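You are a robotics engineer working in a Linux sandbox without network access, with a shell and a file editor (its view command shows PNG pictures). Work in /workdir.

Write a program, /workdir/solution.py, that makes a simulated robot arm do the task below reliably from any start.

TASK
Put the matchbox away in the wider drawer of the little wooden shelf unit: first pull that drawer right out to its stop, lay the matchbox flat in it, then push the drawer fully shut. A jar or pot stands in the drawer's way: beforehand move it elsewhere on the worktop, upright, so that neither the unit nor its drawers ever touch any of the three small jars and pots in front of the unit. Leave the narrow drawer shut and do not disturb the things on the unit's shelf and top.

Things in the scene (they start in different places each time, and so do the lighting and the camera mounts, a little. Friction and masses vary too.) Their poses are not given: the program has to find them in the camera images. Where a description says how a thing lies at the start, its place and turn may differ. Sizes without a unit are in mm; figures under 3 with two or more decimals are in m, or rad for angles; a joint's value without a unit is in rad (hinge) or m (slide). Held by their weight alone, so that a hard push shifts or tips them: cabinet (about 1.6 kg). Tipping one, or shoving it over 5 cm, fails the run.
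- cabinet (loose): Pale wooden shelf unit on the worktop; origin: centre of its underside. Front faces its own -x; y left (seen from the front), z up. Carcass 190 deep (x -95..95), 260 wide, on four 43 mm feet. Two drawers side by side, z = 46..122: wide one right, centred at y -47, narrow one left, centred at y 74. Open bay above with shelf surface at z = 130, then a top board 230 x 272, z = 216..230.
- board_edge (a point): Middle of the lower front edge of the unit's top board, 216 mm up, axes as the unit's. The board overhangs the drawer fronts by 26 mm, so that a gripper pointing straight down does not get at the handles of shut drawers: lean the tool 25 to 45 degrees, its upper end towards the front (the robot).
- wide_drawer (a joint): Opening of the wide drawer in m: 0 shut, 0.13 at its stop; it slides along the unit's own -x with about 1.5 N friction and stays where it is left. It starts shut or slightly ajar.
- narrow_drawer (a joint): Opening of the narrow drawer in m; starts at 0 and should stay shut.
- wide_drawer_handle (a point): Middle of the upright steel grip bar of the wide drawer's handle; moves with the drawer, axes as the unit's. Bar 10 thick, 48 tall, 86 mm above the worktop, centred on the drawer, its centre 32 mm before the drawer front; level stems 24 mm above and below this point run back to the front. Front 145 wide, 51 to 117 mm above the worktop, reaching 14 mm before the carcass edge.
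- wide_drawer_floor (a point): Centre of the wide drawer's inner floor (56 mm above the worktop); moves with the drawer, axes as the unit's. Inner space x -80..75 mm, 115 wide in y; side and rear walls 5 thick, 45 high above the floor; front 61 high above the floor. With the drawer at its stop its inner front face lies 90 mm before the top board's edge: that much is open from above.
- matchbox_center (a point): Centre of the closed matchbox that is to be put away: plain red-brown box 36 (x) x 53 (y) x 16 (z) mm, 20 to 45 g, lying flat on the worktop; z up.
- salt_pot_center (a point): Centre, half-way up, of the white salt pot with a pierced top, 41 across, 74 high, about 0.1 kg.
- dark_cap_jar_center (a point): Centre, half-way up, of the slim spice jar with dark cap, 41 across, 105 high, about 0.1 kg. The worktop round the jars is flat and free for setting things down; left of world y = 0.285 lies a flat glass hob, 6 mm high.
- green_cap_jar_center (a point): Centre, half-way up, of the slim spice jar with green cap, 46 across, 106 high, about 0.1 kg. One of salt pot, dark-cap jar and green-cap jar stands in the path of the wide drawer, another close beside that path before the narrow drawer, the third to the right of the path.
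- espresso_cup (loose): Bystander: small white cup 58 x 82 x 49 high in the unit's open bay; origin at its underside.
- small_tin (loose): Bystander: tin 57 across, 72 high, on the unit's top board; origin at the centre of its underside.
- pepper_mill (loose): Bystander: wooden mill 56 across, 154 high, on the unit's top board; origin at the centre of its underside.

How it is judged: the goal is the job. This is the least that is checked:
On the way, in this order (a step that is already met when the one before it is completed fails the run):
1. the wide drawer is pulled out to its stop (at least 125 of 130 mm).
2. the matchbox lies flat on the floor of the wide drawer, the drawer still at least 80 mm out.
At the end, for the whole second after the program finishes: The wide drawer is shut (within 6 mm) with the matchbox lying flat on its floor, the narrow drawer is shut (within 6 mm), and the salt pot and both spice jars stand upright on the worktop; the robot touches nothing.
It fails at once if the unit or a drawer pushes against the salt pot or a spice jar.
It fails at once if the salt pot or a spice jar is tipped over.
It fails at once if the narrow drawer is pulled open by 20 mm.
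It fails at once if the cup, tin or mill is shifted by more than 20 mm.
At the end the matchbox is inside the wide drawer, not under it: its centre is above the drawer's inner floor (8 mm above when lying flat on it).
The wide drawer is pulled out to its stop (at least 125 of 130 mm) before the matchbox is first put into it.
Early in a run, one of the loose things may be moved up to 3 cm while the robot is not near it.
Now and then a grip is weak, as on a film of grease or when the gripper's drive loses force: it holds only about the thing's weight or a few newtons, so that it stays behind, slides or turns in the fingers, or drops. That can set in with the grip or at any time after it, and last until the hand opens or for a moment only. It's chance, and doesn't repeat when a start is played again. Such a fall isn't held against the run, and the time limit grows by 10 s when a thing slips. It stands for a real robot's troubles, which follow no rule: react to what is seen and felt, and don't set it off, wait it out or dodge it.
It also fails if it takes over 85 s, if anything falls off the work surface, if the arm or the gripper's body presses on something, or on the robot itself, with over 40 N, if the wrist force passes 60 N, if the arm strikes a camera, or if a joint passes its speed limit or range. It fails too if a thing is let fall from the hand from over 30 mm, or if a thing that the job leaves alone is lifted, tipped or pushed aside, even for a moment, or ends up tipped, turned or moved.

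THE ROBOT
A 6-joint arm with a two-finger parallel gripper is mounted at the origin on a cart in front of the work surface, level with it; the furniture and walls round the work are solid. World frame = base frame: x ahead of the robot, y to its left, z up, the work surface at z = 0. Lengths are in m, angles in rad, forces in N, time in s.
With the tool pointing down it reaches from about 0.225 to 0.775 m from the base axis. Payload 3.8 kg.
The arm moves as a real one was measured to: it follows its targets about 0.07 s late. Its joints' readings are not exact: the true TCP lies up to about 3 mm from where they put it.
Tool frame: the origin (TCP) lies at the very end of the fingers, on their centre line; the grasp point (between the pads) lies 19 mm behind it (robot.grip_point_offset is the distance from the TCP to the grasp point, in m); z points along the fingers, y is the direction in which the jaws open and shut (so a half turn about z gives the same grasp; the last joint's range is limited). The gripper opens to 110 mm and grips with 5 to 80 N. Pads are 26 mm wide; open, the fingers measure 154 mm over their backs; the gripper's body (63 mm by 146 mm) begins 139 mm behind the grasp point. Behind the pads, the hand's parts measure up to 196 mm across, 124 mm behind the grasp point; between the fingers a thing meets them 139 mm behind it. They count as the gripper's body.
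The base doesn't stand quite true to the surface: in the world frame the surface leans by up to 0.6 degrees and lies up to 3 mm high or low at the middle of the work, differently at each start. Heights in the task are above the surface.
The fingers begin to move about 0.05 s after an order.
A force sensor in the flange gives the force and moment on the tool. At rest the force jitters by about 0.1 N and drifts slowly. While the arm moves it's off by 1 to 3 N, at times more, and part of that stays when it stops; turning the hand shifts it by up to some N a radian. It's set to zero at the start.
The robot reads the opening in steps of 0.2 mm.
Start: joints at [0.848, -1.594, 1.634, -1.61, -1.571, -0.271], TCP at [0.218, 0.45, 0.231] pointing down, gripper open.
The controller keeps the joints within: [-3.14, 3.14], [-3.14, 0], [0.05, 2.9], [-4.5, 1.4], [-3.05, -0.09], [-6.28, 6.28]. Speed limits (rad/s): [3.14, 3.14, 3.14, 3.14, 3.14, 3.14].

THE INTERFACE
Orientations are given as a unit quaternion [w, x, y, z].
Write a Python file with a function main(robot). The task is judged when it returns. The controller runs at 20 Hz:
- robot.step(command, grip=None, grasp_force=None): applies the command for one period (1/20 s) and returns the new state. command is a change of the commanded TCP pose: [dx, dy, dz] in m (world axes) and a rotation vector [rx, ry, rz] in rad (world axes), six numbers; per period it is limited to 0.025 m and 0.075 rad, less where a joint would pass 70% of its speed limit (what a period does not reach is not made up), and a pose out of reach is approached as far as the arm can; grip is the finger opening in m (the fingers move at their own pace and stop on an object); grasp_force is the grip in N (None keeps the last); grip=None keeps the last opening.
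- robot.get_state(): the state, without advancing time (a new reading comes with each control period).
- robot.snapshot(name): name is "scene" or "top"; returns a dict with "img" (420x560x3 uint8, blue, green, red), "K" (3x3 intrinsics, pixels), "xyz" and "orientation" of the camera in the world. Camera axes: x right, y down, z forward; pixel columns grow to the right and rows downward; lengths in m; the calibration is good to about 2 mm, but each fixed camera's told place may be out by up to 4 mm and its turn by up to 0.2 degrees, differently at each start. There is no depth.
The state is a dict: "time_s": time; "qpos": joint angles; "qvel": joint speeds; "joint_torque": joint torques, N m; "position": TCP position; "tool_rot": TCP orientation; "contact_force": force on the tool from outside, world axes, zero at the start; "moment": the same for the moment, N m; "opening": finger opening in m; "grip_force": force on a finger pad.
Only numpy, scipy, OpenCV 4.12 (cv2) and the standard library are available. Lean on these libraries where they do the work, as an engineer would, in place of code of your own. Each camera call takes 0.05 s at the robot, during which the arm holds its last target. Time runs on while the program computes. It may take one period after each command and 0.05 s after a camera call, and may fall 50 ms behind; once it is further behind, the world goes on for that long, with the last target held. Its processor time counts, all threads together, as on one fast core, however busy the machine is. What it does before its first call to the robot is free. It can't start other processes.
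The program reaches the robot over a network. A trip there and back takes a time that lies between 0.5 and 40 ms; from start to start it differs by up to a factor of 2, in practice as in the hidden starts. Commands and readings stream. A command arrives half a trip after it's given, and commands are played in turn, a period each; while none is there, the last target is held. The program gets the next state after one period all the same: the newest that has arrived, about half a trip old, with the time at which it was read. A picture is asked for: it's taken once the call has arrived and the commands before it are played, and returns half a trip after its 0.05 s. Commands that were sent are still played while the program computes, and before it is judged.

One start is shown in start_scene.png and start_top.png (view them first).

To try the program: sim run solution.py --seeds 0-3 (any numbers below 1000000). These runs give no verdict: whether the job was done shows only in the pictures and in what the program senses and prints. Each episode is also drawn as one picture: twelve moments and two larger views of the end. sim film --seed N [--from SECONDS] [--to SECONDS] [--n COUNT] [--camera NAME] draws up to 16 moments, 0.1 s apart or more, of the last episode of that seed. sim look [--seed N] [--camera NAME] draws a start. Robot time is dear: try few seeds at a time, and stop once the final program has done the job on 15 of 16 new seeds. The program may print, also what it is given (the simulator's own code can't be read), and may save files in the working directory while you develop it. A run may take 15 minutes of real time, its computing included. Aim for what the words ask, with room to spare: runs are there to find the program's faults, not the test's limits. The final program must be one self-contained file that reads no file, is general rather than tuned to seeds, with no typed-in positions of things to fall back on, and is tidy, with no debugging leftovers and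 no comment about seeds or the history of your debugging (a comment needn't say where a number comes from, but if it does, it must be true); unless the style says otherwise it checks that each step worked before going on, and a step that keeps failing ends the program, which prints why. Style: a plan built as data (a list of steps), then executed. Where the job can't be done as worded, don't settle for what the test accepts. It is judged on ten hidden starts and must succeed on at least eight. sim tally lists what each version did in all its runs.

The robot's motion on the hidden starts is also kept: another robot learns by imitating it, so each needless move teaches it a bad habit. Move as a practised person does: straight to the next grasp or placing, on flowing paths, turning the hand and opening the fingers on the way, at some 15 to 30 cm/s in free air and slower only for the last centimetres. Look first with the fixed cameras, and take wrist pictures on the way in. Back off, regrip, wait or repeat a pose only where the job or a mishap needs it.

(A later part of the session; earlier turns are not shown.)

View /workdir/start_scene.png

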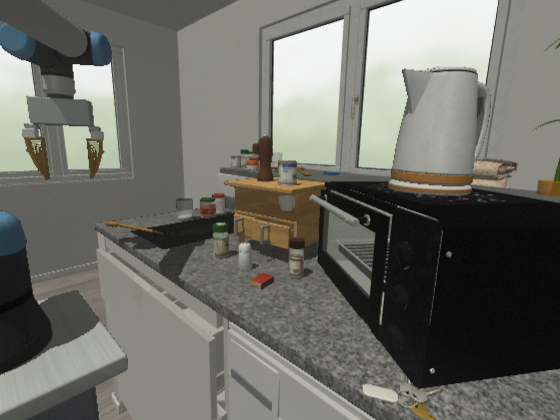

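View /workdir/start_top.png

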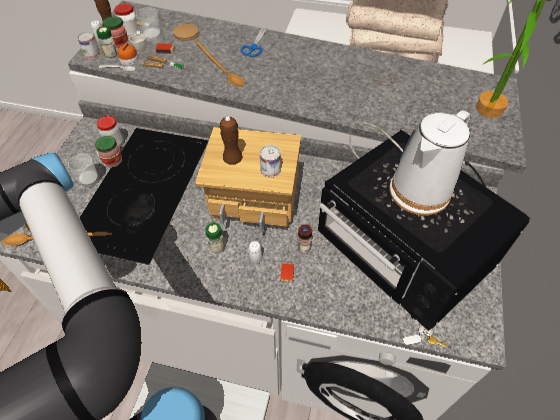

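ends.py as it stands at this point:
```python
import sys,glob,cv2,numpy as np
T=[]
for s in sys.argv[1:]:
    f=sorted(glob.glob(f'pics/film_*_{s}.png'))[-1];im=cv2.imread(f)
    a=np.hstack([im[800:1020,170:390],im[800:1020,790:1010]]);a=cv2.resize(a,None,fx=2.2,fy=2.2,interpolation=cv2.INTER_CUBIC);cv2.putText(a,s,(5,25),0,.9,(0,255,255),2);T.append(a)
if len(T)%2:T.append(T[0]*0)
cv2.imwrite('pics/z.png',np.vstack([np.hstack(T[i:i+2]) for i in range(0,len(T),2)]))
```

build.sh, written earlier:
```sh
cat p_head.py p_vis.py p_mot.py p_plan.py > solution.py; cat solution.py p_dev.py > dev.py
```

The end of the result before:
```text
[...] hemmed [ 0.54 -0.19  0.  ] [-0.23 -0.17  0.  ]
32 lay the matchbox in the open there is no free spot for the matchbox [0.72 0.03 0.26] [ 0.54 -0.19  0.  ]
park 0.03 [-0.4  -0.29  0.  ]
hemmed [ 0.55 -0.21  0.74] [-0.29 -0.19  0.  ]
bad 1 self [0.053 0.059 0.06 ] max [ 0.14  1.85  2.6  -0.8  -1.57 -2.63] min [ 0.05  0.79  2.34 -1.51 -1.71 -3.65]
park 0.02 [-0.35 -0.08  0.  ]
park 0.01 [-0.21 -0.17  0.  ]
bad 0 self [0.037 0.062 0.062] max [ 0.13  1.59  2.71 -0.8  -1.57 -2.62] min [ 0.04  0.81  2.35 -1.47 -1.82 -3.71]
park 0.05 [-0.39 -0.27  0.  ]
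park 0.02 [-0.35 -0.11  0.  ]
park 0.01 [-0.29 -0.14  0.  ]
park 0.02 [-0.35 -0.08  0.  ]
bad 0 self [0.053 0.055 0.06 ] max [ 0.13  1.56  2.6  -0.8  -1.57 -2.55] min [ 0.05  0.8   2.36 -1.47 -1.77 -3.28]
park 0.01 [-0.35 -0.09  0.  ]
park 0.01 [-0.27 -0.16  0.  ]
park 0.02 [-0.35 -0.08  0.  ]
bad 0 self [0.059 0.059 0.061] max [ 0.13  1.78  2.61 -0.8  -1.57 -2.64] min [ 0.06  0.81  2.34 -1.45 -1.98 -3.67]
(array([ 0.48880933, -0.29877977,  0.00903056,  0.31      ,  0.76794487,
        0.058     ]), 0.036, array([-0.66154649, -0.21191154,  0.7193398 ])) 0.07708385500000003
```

```bash
cd /workdir; sim run solution.py --seeds 106-106; sim film --seed 106 --from 9.5 --to 15.5 --n 12
```

```text
seed 106: ran (21.42 s, 0.15 s of it while the program computed)
  peaks (forces smoothed over 0.04 s; joint_speed as a share of its limit): {'wrist_N': 11.03, 'joint_speed': 0.49}
  printed:
    The matchbox is put away.
seed 106 drawn, picture: /workdir/pics/film_47_106.png
1 run
picture: /workdir/pics/part_3_106.png
```

View /workdir/pics/part_3_106.png

```bash
cd /workdir; sim run solution.py --seeds 200-207 | grep -v drawn; python3 ends.py 200 201 202 203 204 205 206 207
```

View /workdir/pics/z.png

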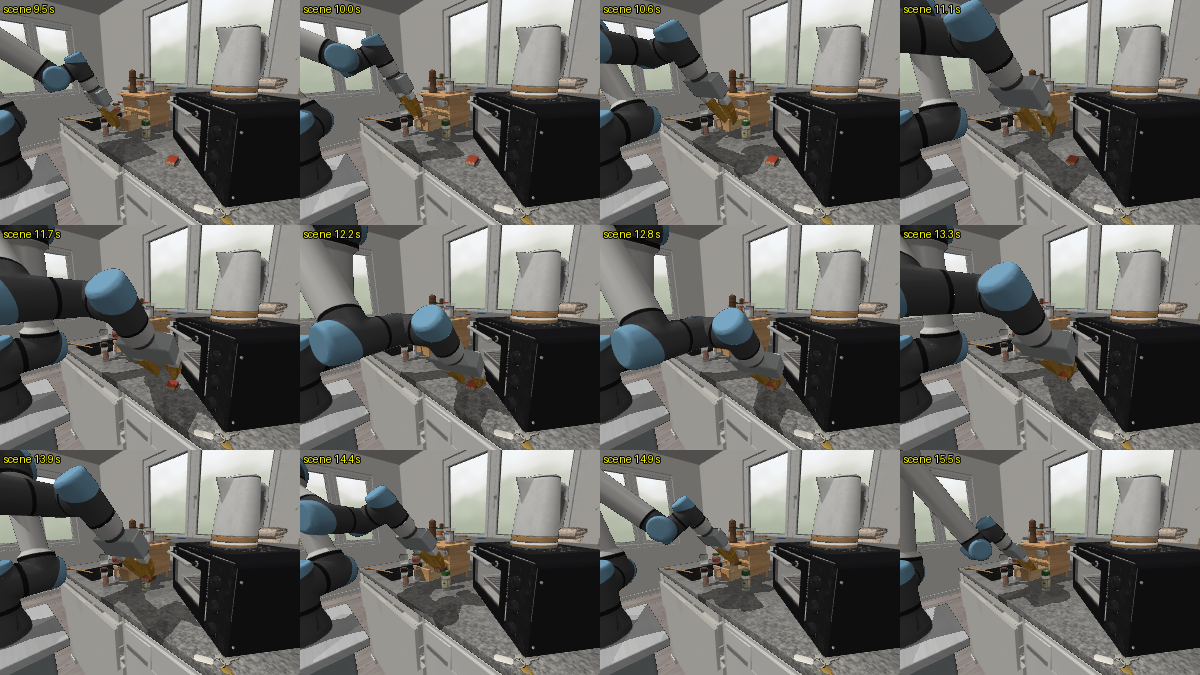

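```text
seed 200: ran (19.8 s, 0.08 s of it while the program computed)
  peaks (forces smoothed over 0.04 s; joint_speed as a share of its limit): {'wrist_N': 6.89, 'joint_speed': 0.31}
  printed:
    The matchbox is put away.
seed 201: ran (19.16 s, 0.08 s of it while the program computed)
  peaks (forces smoothed over 0.04 s; joint_speed as a share of its limit): {'wrist_N': 11.14, 'joint_speed': 0.31}
  printed:
    The matchbox is put away.
seed 202: ran (19.29 s, 0.08 s of it while the program computed)
  peaks (forces smoothed over 0.04 s; joint_speed as a share of its limit): {'wrist_N': 8.88, 'joint_speed': 0.36}
  printed:
    The matchbox is put away.
seed 203: ran (19.93 s, 0.06 s of it while the program computed)
  peaks (forces smoothed over 0.04 s; joint_speed as a share of its limit): {'wrist_N': 10.19, 'joint_speed': 0.36}
  printed:
    The matchbox is put away.
seed 204: ran (20.27 s, 0.08 s of it while the program computed)
  peaks (forces smoothed over 0.04 s; joint_speed as a share of its limit): {'wrist_N': 10.82, 'joint_speed': 0.31}
  printed:
    The matchbox is put away.
seed 205: ran (19.58 s, 0.1 s of it while the program computed)
  peaks (forces smoothed over 0.04 s; joint_speed as a share of its limit): {'wrist_N': 9.32, 'joint_speed': 0.31}
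  printed:
    The matchbox is put away.
seed 206: ran (19.36 s, 0.1 s of it while the program computed)
  peaks (forces smoothed over 0.04 s; joint_speed as a share of its limit): {'wrist_N': 9.69, 'joint_speed': 0.31}
  printed:
    The matchbox is put away.
seed 207: ran (19.12 s, 0.09 s of it while the program computed)
  peaks (forces smoothed over 0.04 s; joint_speed as a share of its limit): {'wrist_N': 10.93, 'joint_speed': 0.31}
  printed:
    The matchbox is put away.
8 run
```

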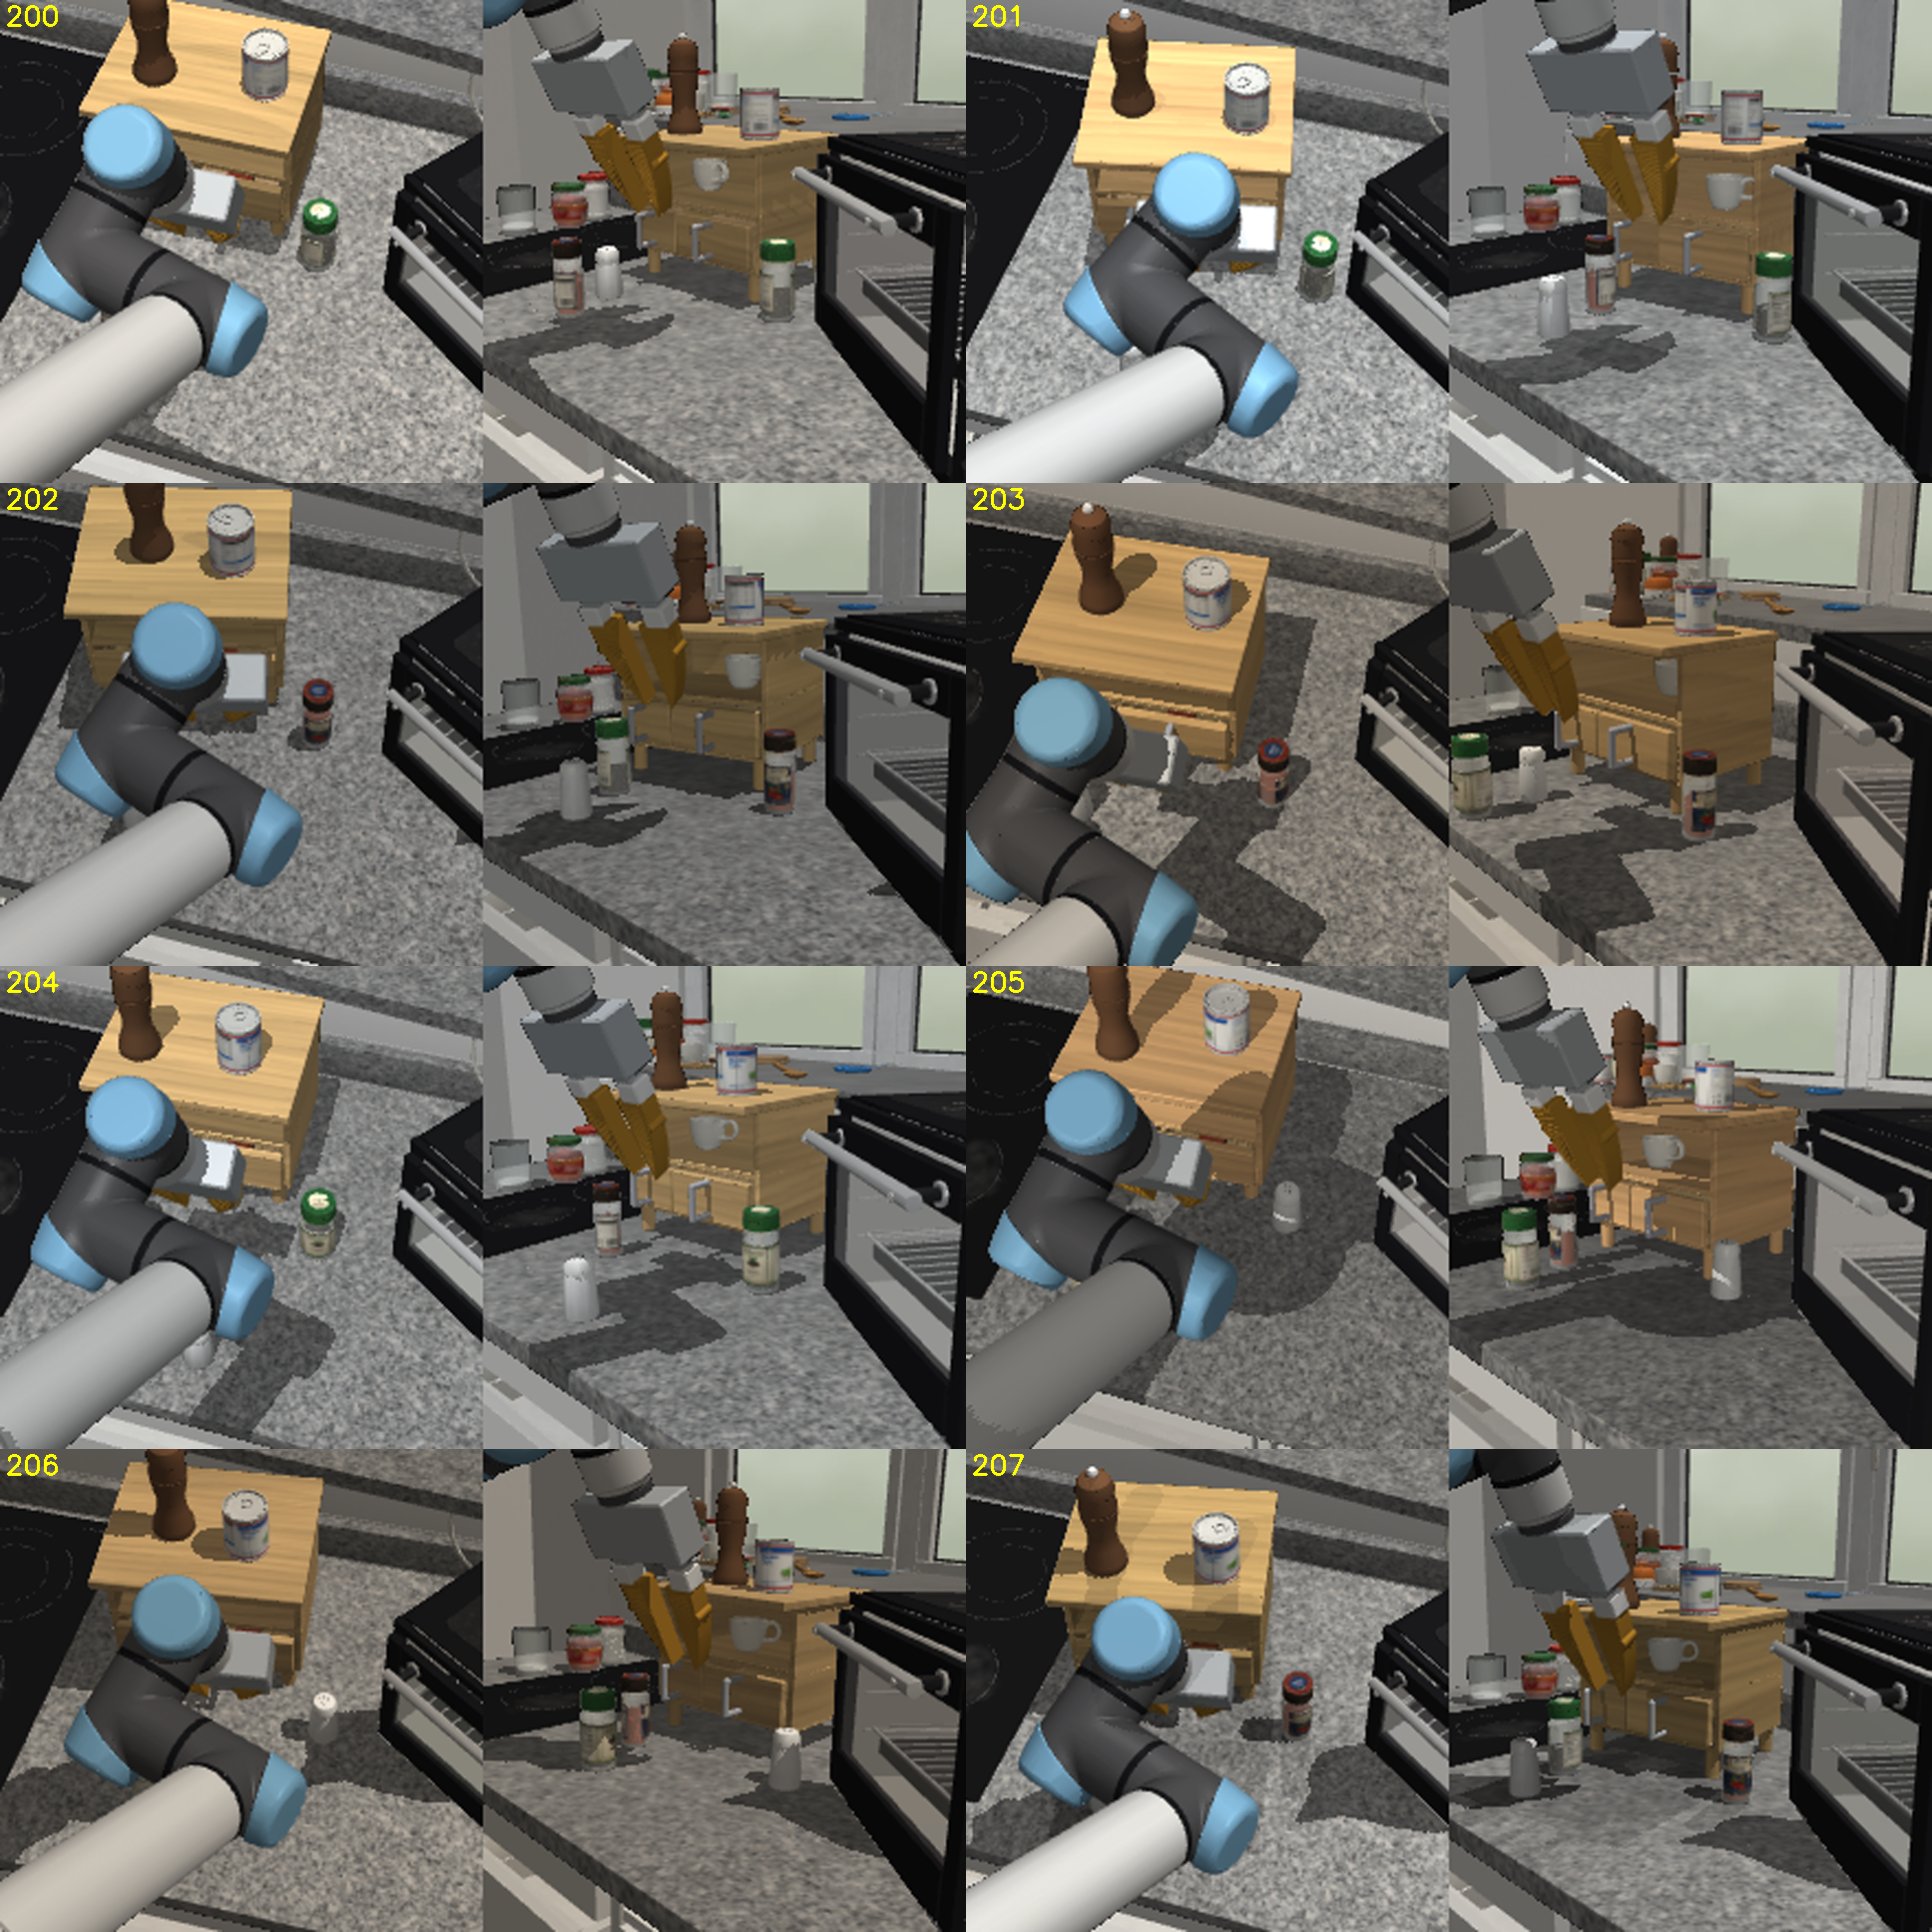

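```bash
cd /workdir; sim run solution.py --seeds 208-215 | grep -v drawn; python3 ends.py 208 209 210 211 212 213 214 215; sim tally | tail -2
```

View /workdir/pics/z.png

```text
seed 208: ran (19.62 s, 0.16 s of it while the program computed)
  peaks (forces smoothed over 0.04 s; joint_speed as a share of its limit): {'wrist_N': 7.97, 'joint_speed': 0.3}
  printed:
    The matchbox is put away.
seed 209: ran (19.53 s, 0.07 s of it while the program computed)
  peaks (forces smoothed over 0.04 s; joint_speed as a share of its limit): {'wrist_N': 9.34, 'joint_speed': 0.36}
  printed:
    The matchbox is put away.
seed 210: ran (19.59 s, 0.1 s of it while the program computed)
  peaks (forces smoothed over 0.04 s; joint_speed as a share of its limit): {'wrist_N': 7.5, 'joint_speed': 0.3}
  printed:
    The matchbox is put away.
seed 211: ran (19.32 s, 0.07 s of it while the program computed)
  peaks (forces smoothed over 0.04 s; joint_speed as a share of its limit): {'wrist_N': 8.72, 'joint_speed': 0.31}
  printed:
    The matchbox is put away.
seed 212: ran (19.97 s, 0.16 s of it while the program computed)
  peaks (forces smoothed over 0.04 s; joint_speed as a share of its limit): {'wrist_N': 7.74, 'joint_speed': 0.3}
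  printed:
    The matchbox is put away.
seed 213: ran (19.5 s, 0.15 s of it while the program computed)
  peaks (forces smoothed over 0.04 s; joint_speed as a share of its limit): {'wrist_N': 12.2, 'joint_speed': 0.32}
  printed:
    The matchbox is put away.
seed 214: ran (19.27 s, 0.1 s of it while the program computed)
  peaks (forces smoothed over 0.04 s; joint_speed as a share of its limit): {'wrist_N': 7.34, 'joint_speed': 0.31}
  printed:
    The matchbox is put away.
seed 215: ran (21.4 s, 0.15 s of it while the program computed)
  peaks (forces smoothed over 0.04 s; joint_speed as a share of its limit): {'wrist_N': 14.19, 'joint_speed': 0.43}
  printed:
    The matchbox is put away.
8 run
version 10, dev.py: 1 runs, on seeds 106; peak wrist force 11 N, highest fall 0 mm, largest shift of a thing to be left alone 0 mm
version 11, solution.py as it stands: 17 runs, on seeds 106,200-215; peak wrist force 14 N, highest fall 0 mm, largest shift of a thing to be left alone 2 mm
```

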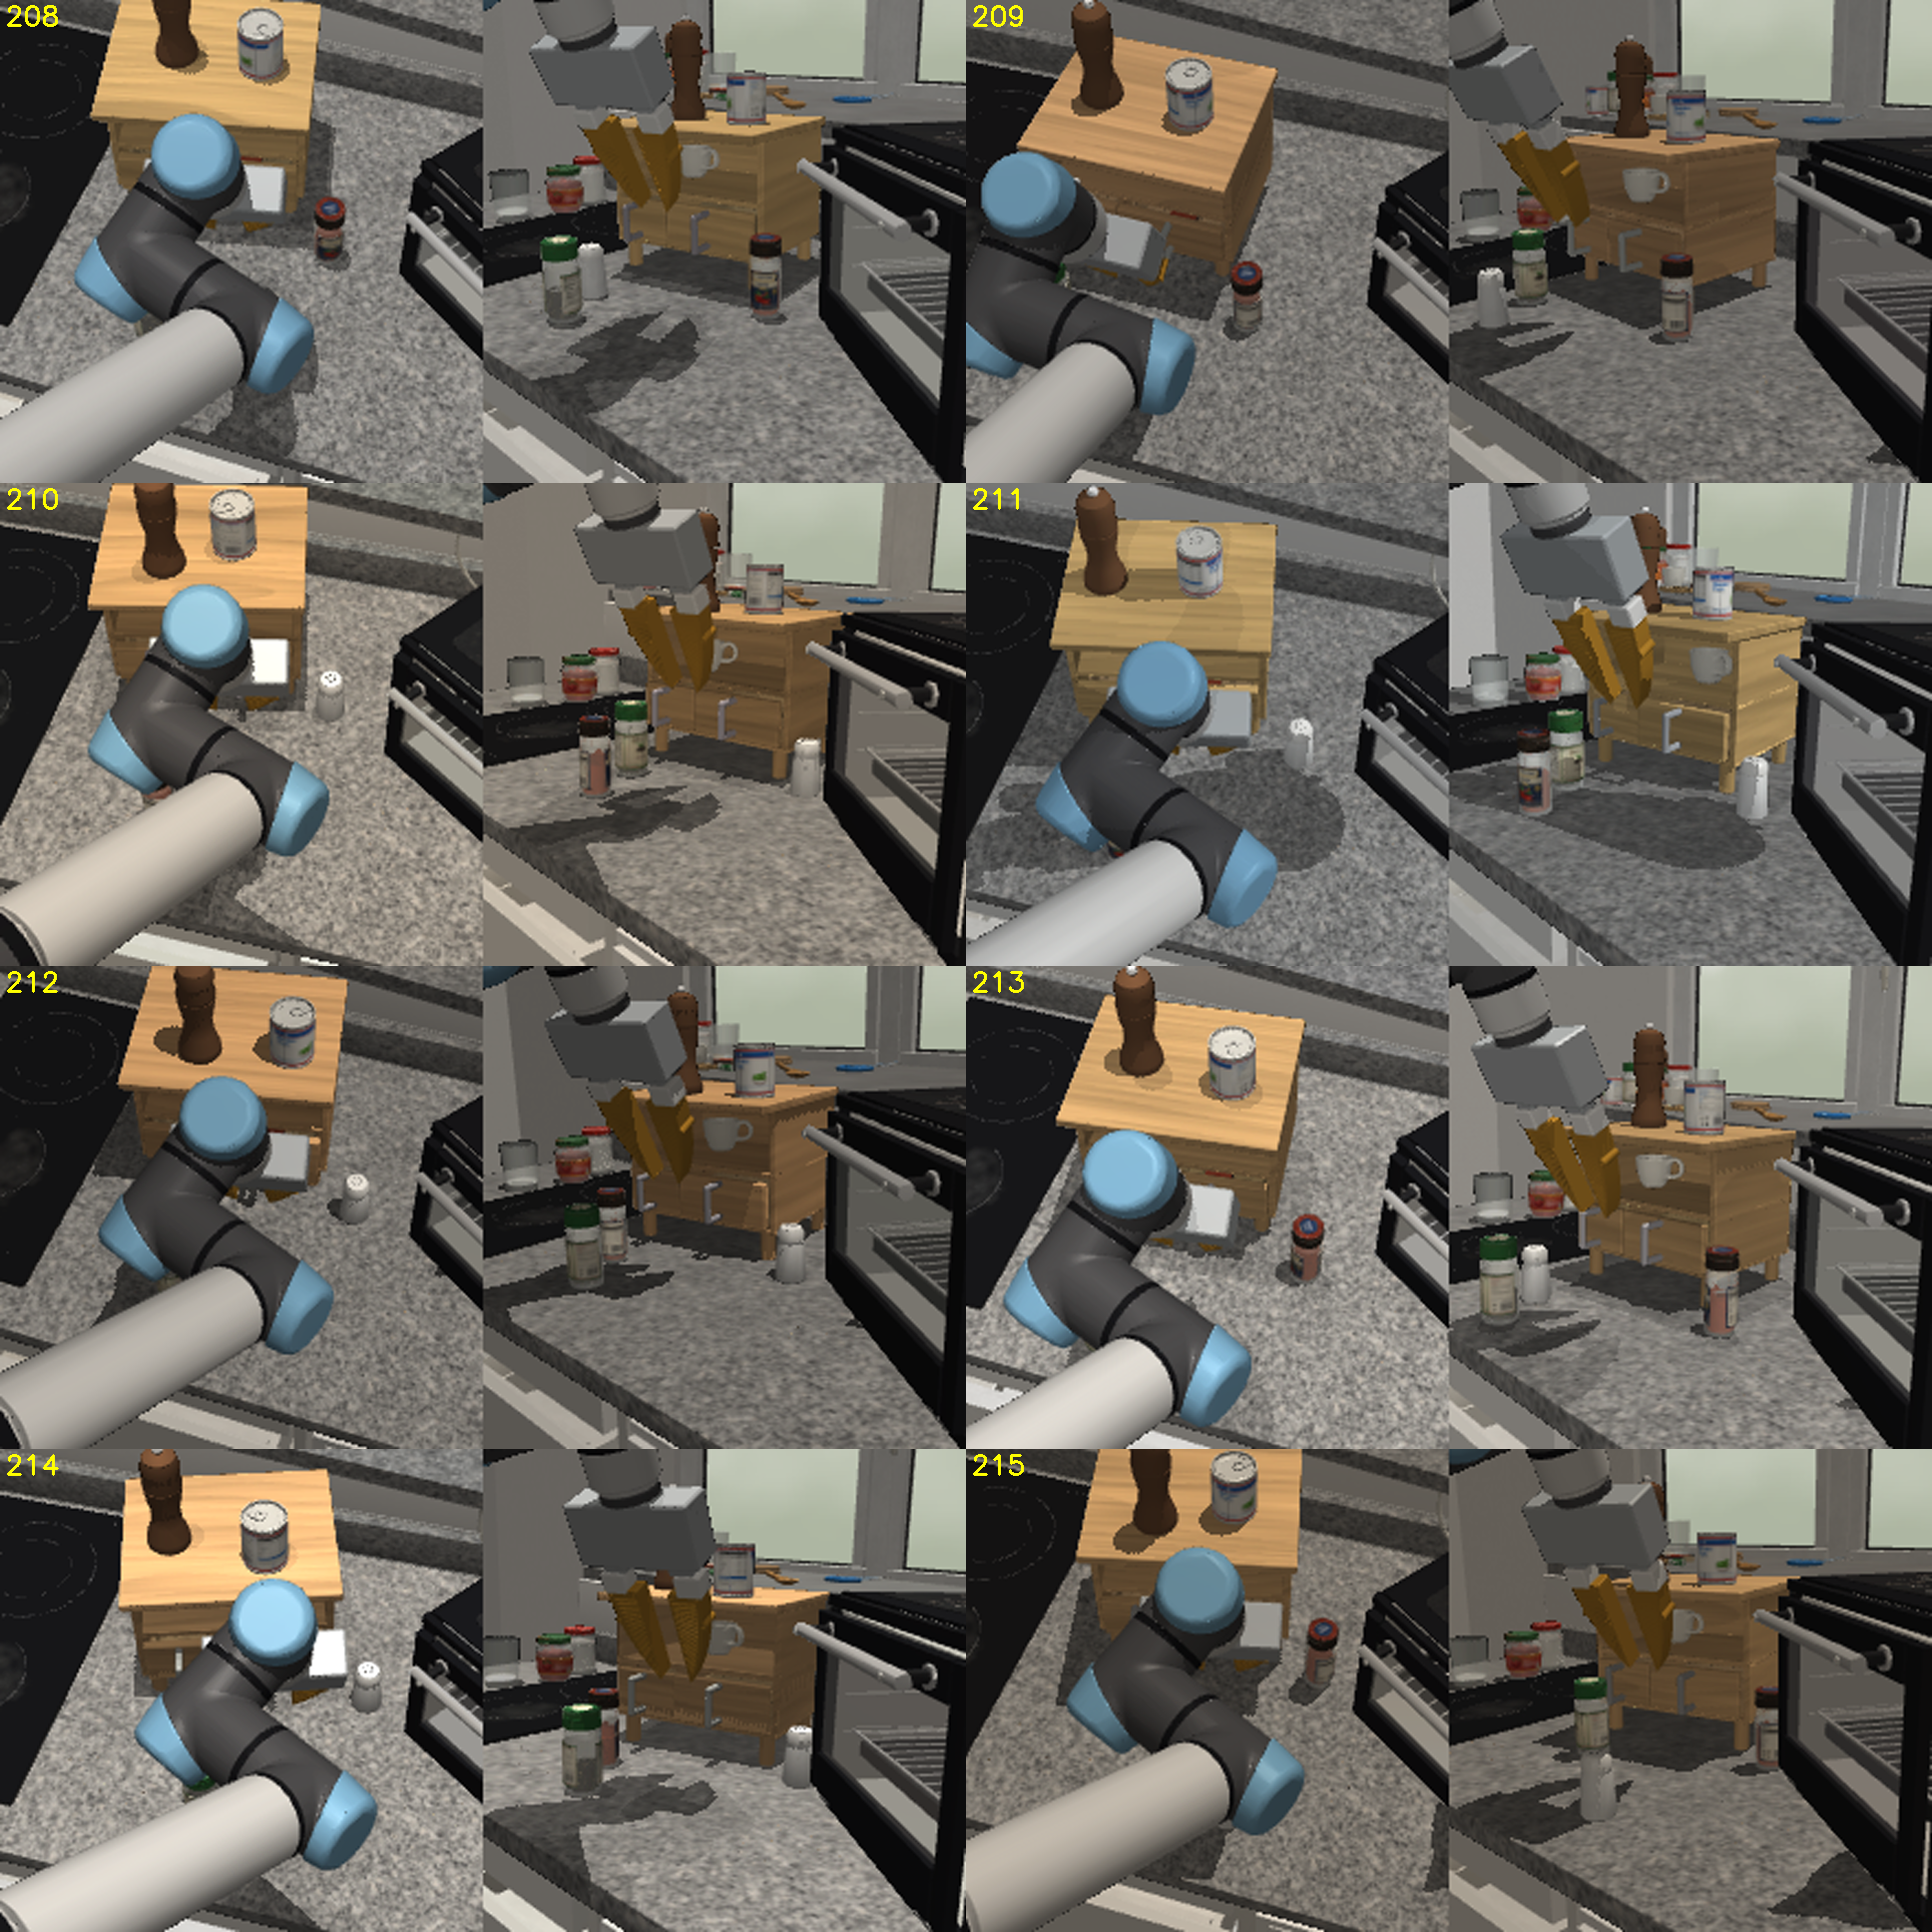

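```bash
cd /workdir; mkdir -p scratch; mv p_*.py t?.py mc* dev.py fault.py fake.py feas.py kin.py grab.py mont.py plot.py dump.py shots.py summ.py ends.py util.py build.sh data logs scratch/; rm -rf __pycache__; ls; wc -l solution.py; grep -nE "seed|open\(|pickle|print\(|#" solution.py | grep -v await_open; sim tally | tail -1
```

```text
pics
scratch
solution.py
start_scene.png
start_top.png
1123 solution.py
19:# The shelf unit in its own frame, wide drawer shut; parts are boxes (x range, y range, z range).
34:# Fixed furniture: the worktop between its front edge, the hob and the toaster oven.
72:# ---------------------------------------------------------------- seeing
229:    profile: tuple      # (height, radius) pairs, from the base up
230:    marks: tuple        # (colour, towards the camera, sideways, height)
231:    sure_score: float   # score, over both cameras, from which it surely stands upright
371:# ---------------------------------------------------------------- moving
372:# A hand pose is (x, y, z, yaw, lean, gap): the fingers' end, the heading towards which
373:# the fingers lean, how far they lean from straight down, and the opening of the jaws.
564:# ---------------------------------------------------------------- the scene
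567:JAR_GRIP_HEIGHT, JAR_LIFT = 0.026, 0.008    # gripped and carried low, a jar that slips stays upright
569:OVER_THINGS = 0.145                         # height at which the fingers pass over the jars and the drawer
598:    level: float = 0.0          # height of the worktop
599:    sideways: float = 0.0       # how far left of its seen place the hand felt the handle
692:# ---------------------------------------------------------------- the steps
699:        self.jar = None                 # the jar being moved
701:        self.way_out = UP               # direction in which to lift the matchbox
702:        self.free_force = np.zeros(3)   # wrist reading just before the handle was gripped
704:    # Looking
789:    # Shared moves
860:    # Clearing the drawer's path
930:    # The drawer
1008:    # The matchbox
1057:# ---------------------------------------------------------------- the plan
1085:    # These three are for a matchbox that has fallen right beside the drawer.
1108:                print(f"Step '{step.name}' failed: {reason}.")
1121:        print("The matchbox is put away.")
1123:        print(f"Giving up: {reason}.")
version 11, solution.py as it stands: 17 runs, on seeds 106,200-215; peak wrist force 14 N, highest fall 0 mm, largest shift of a thing to be left alone 2 mm
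```

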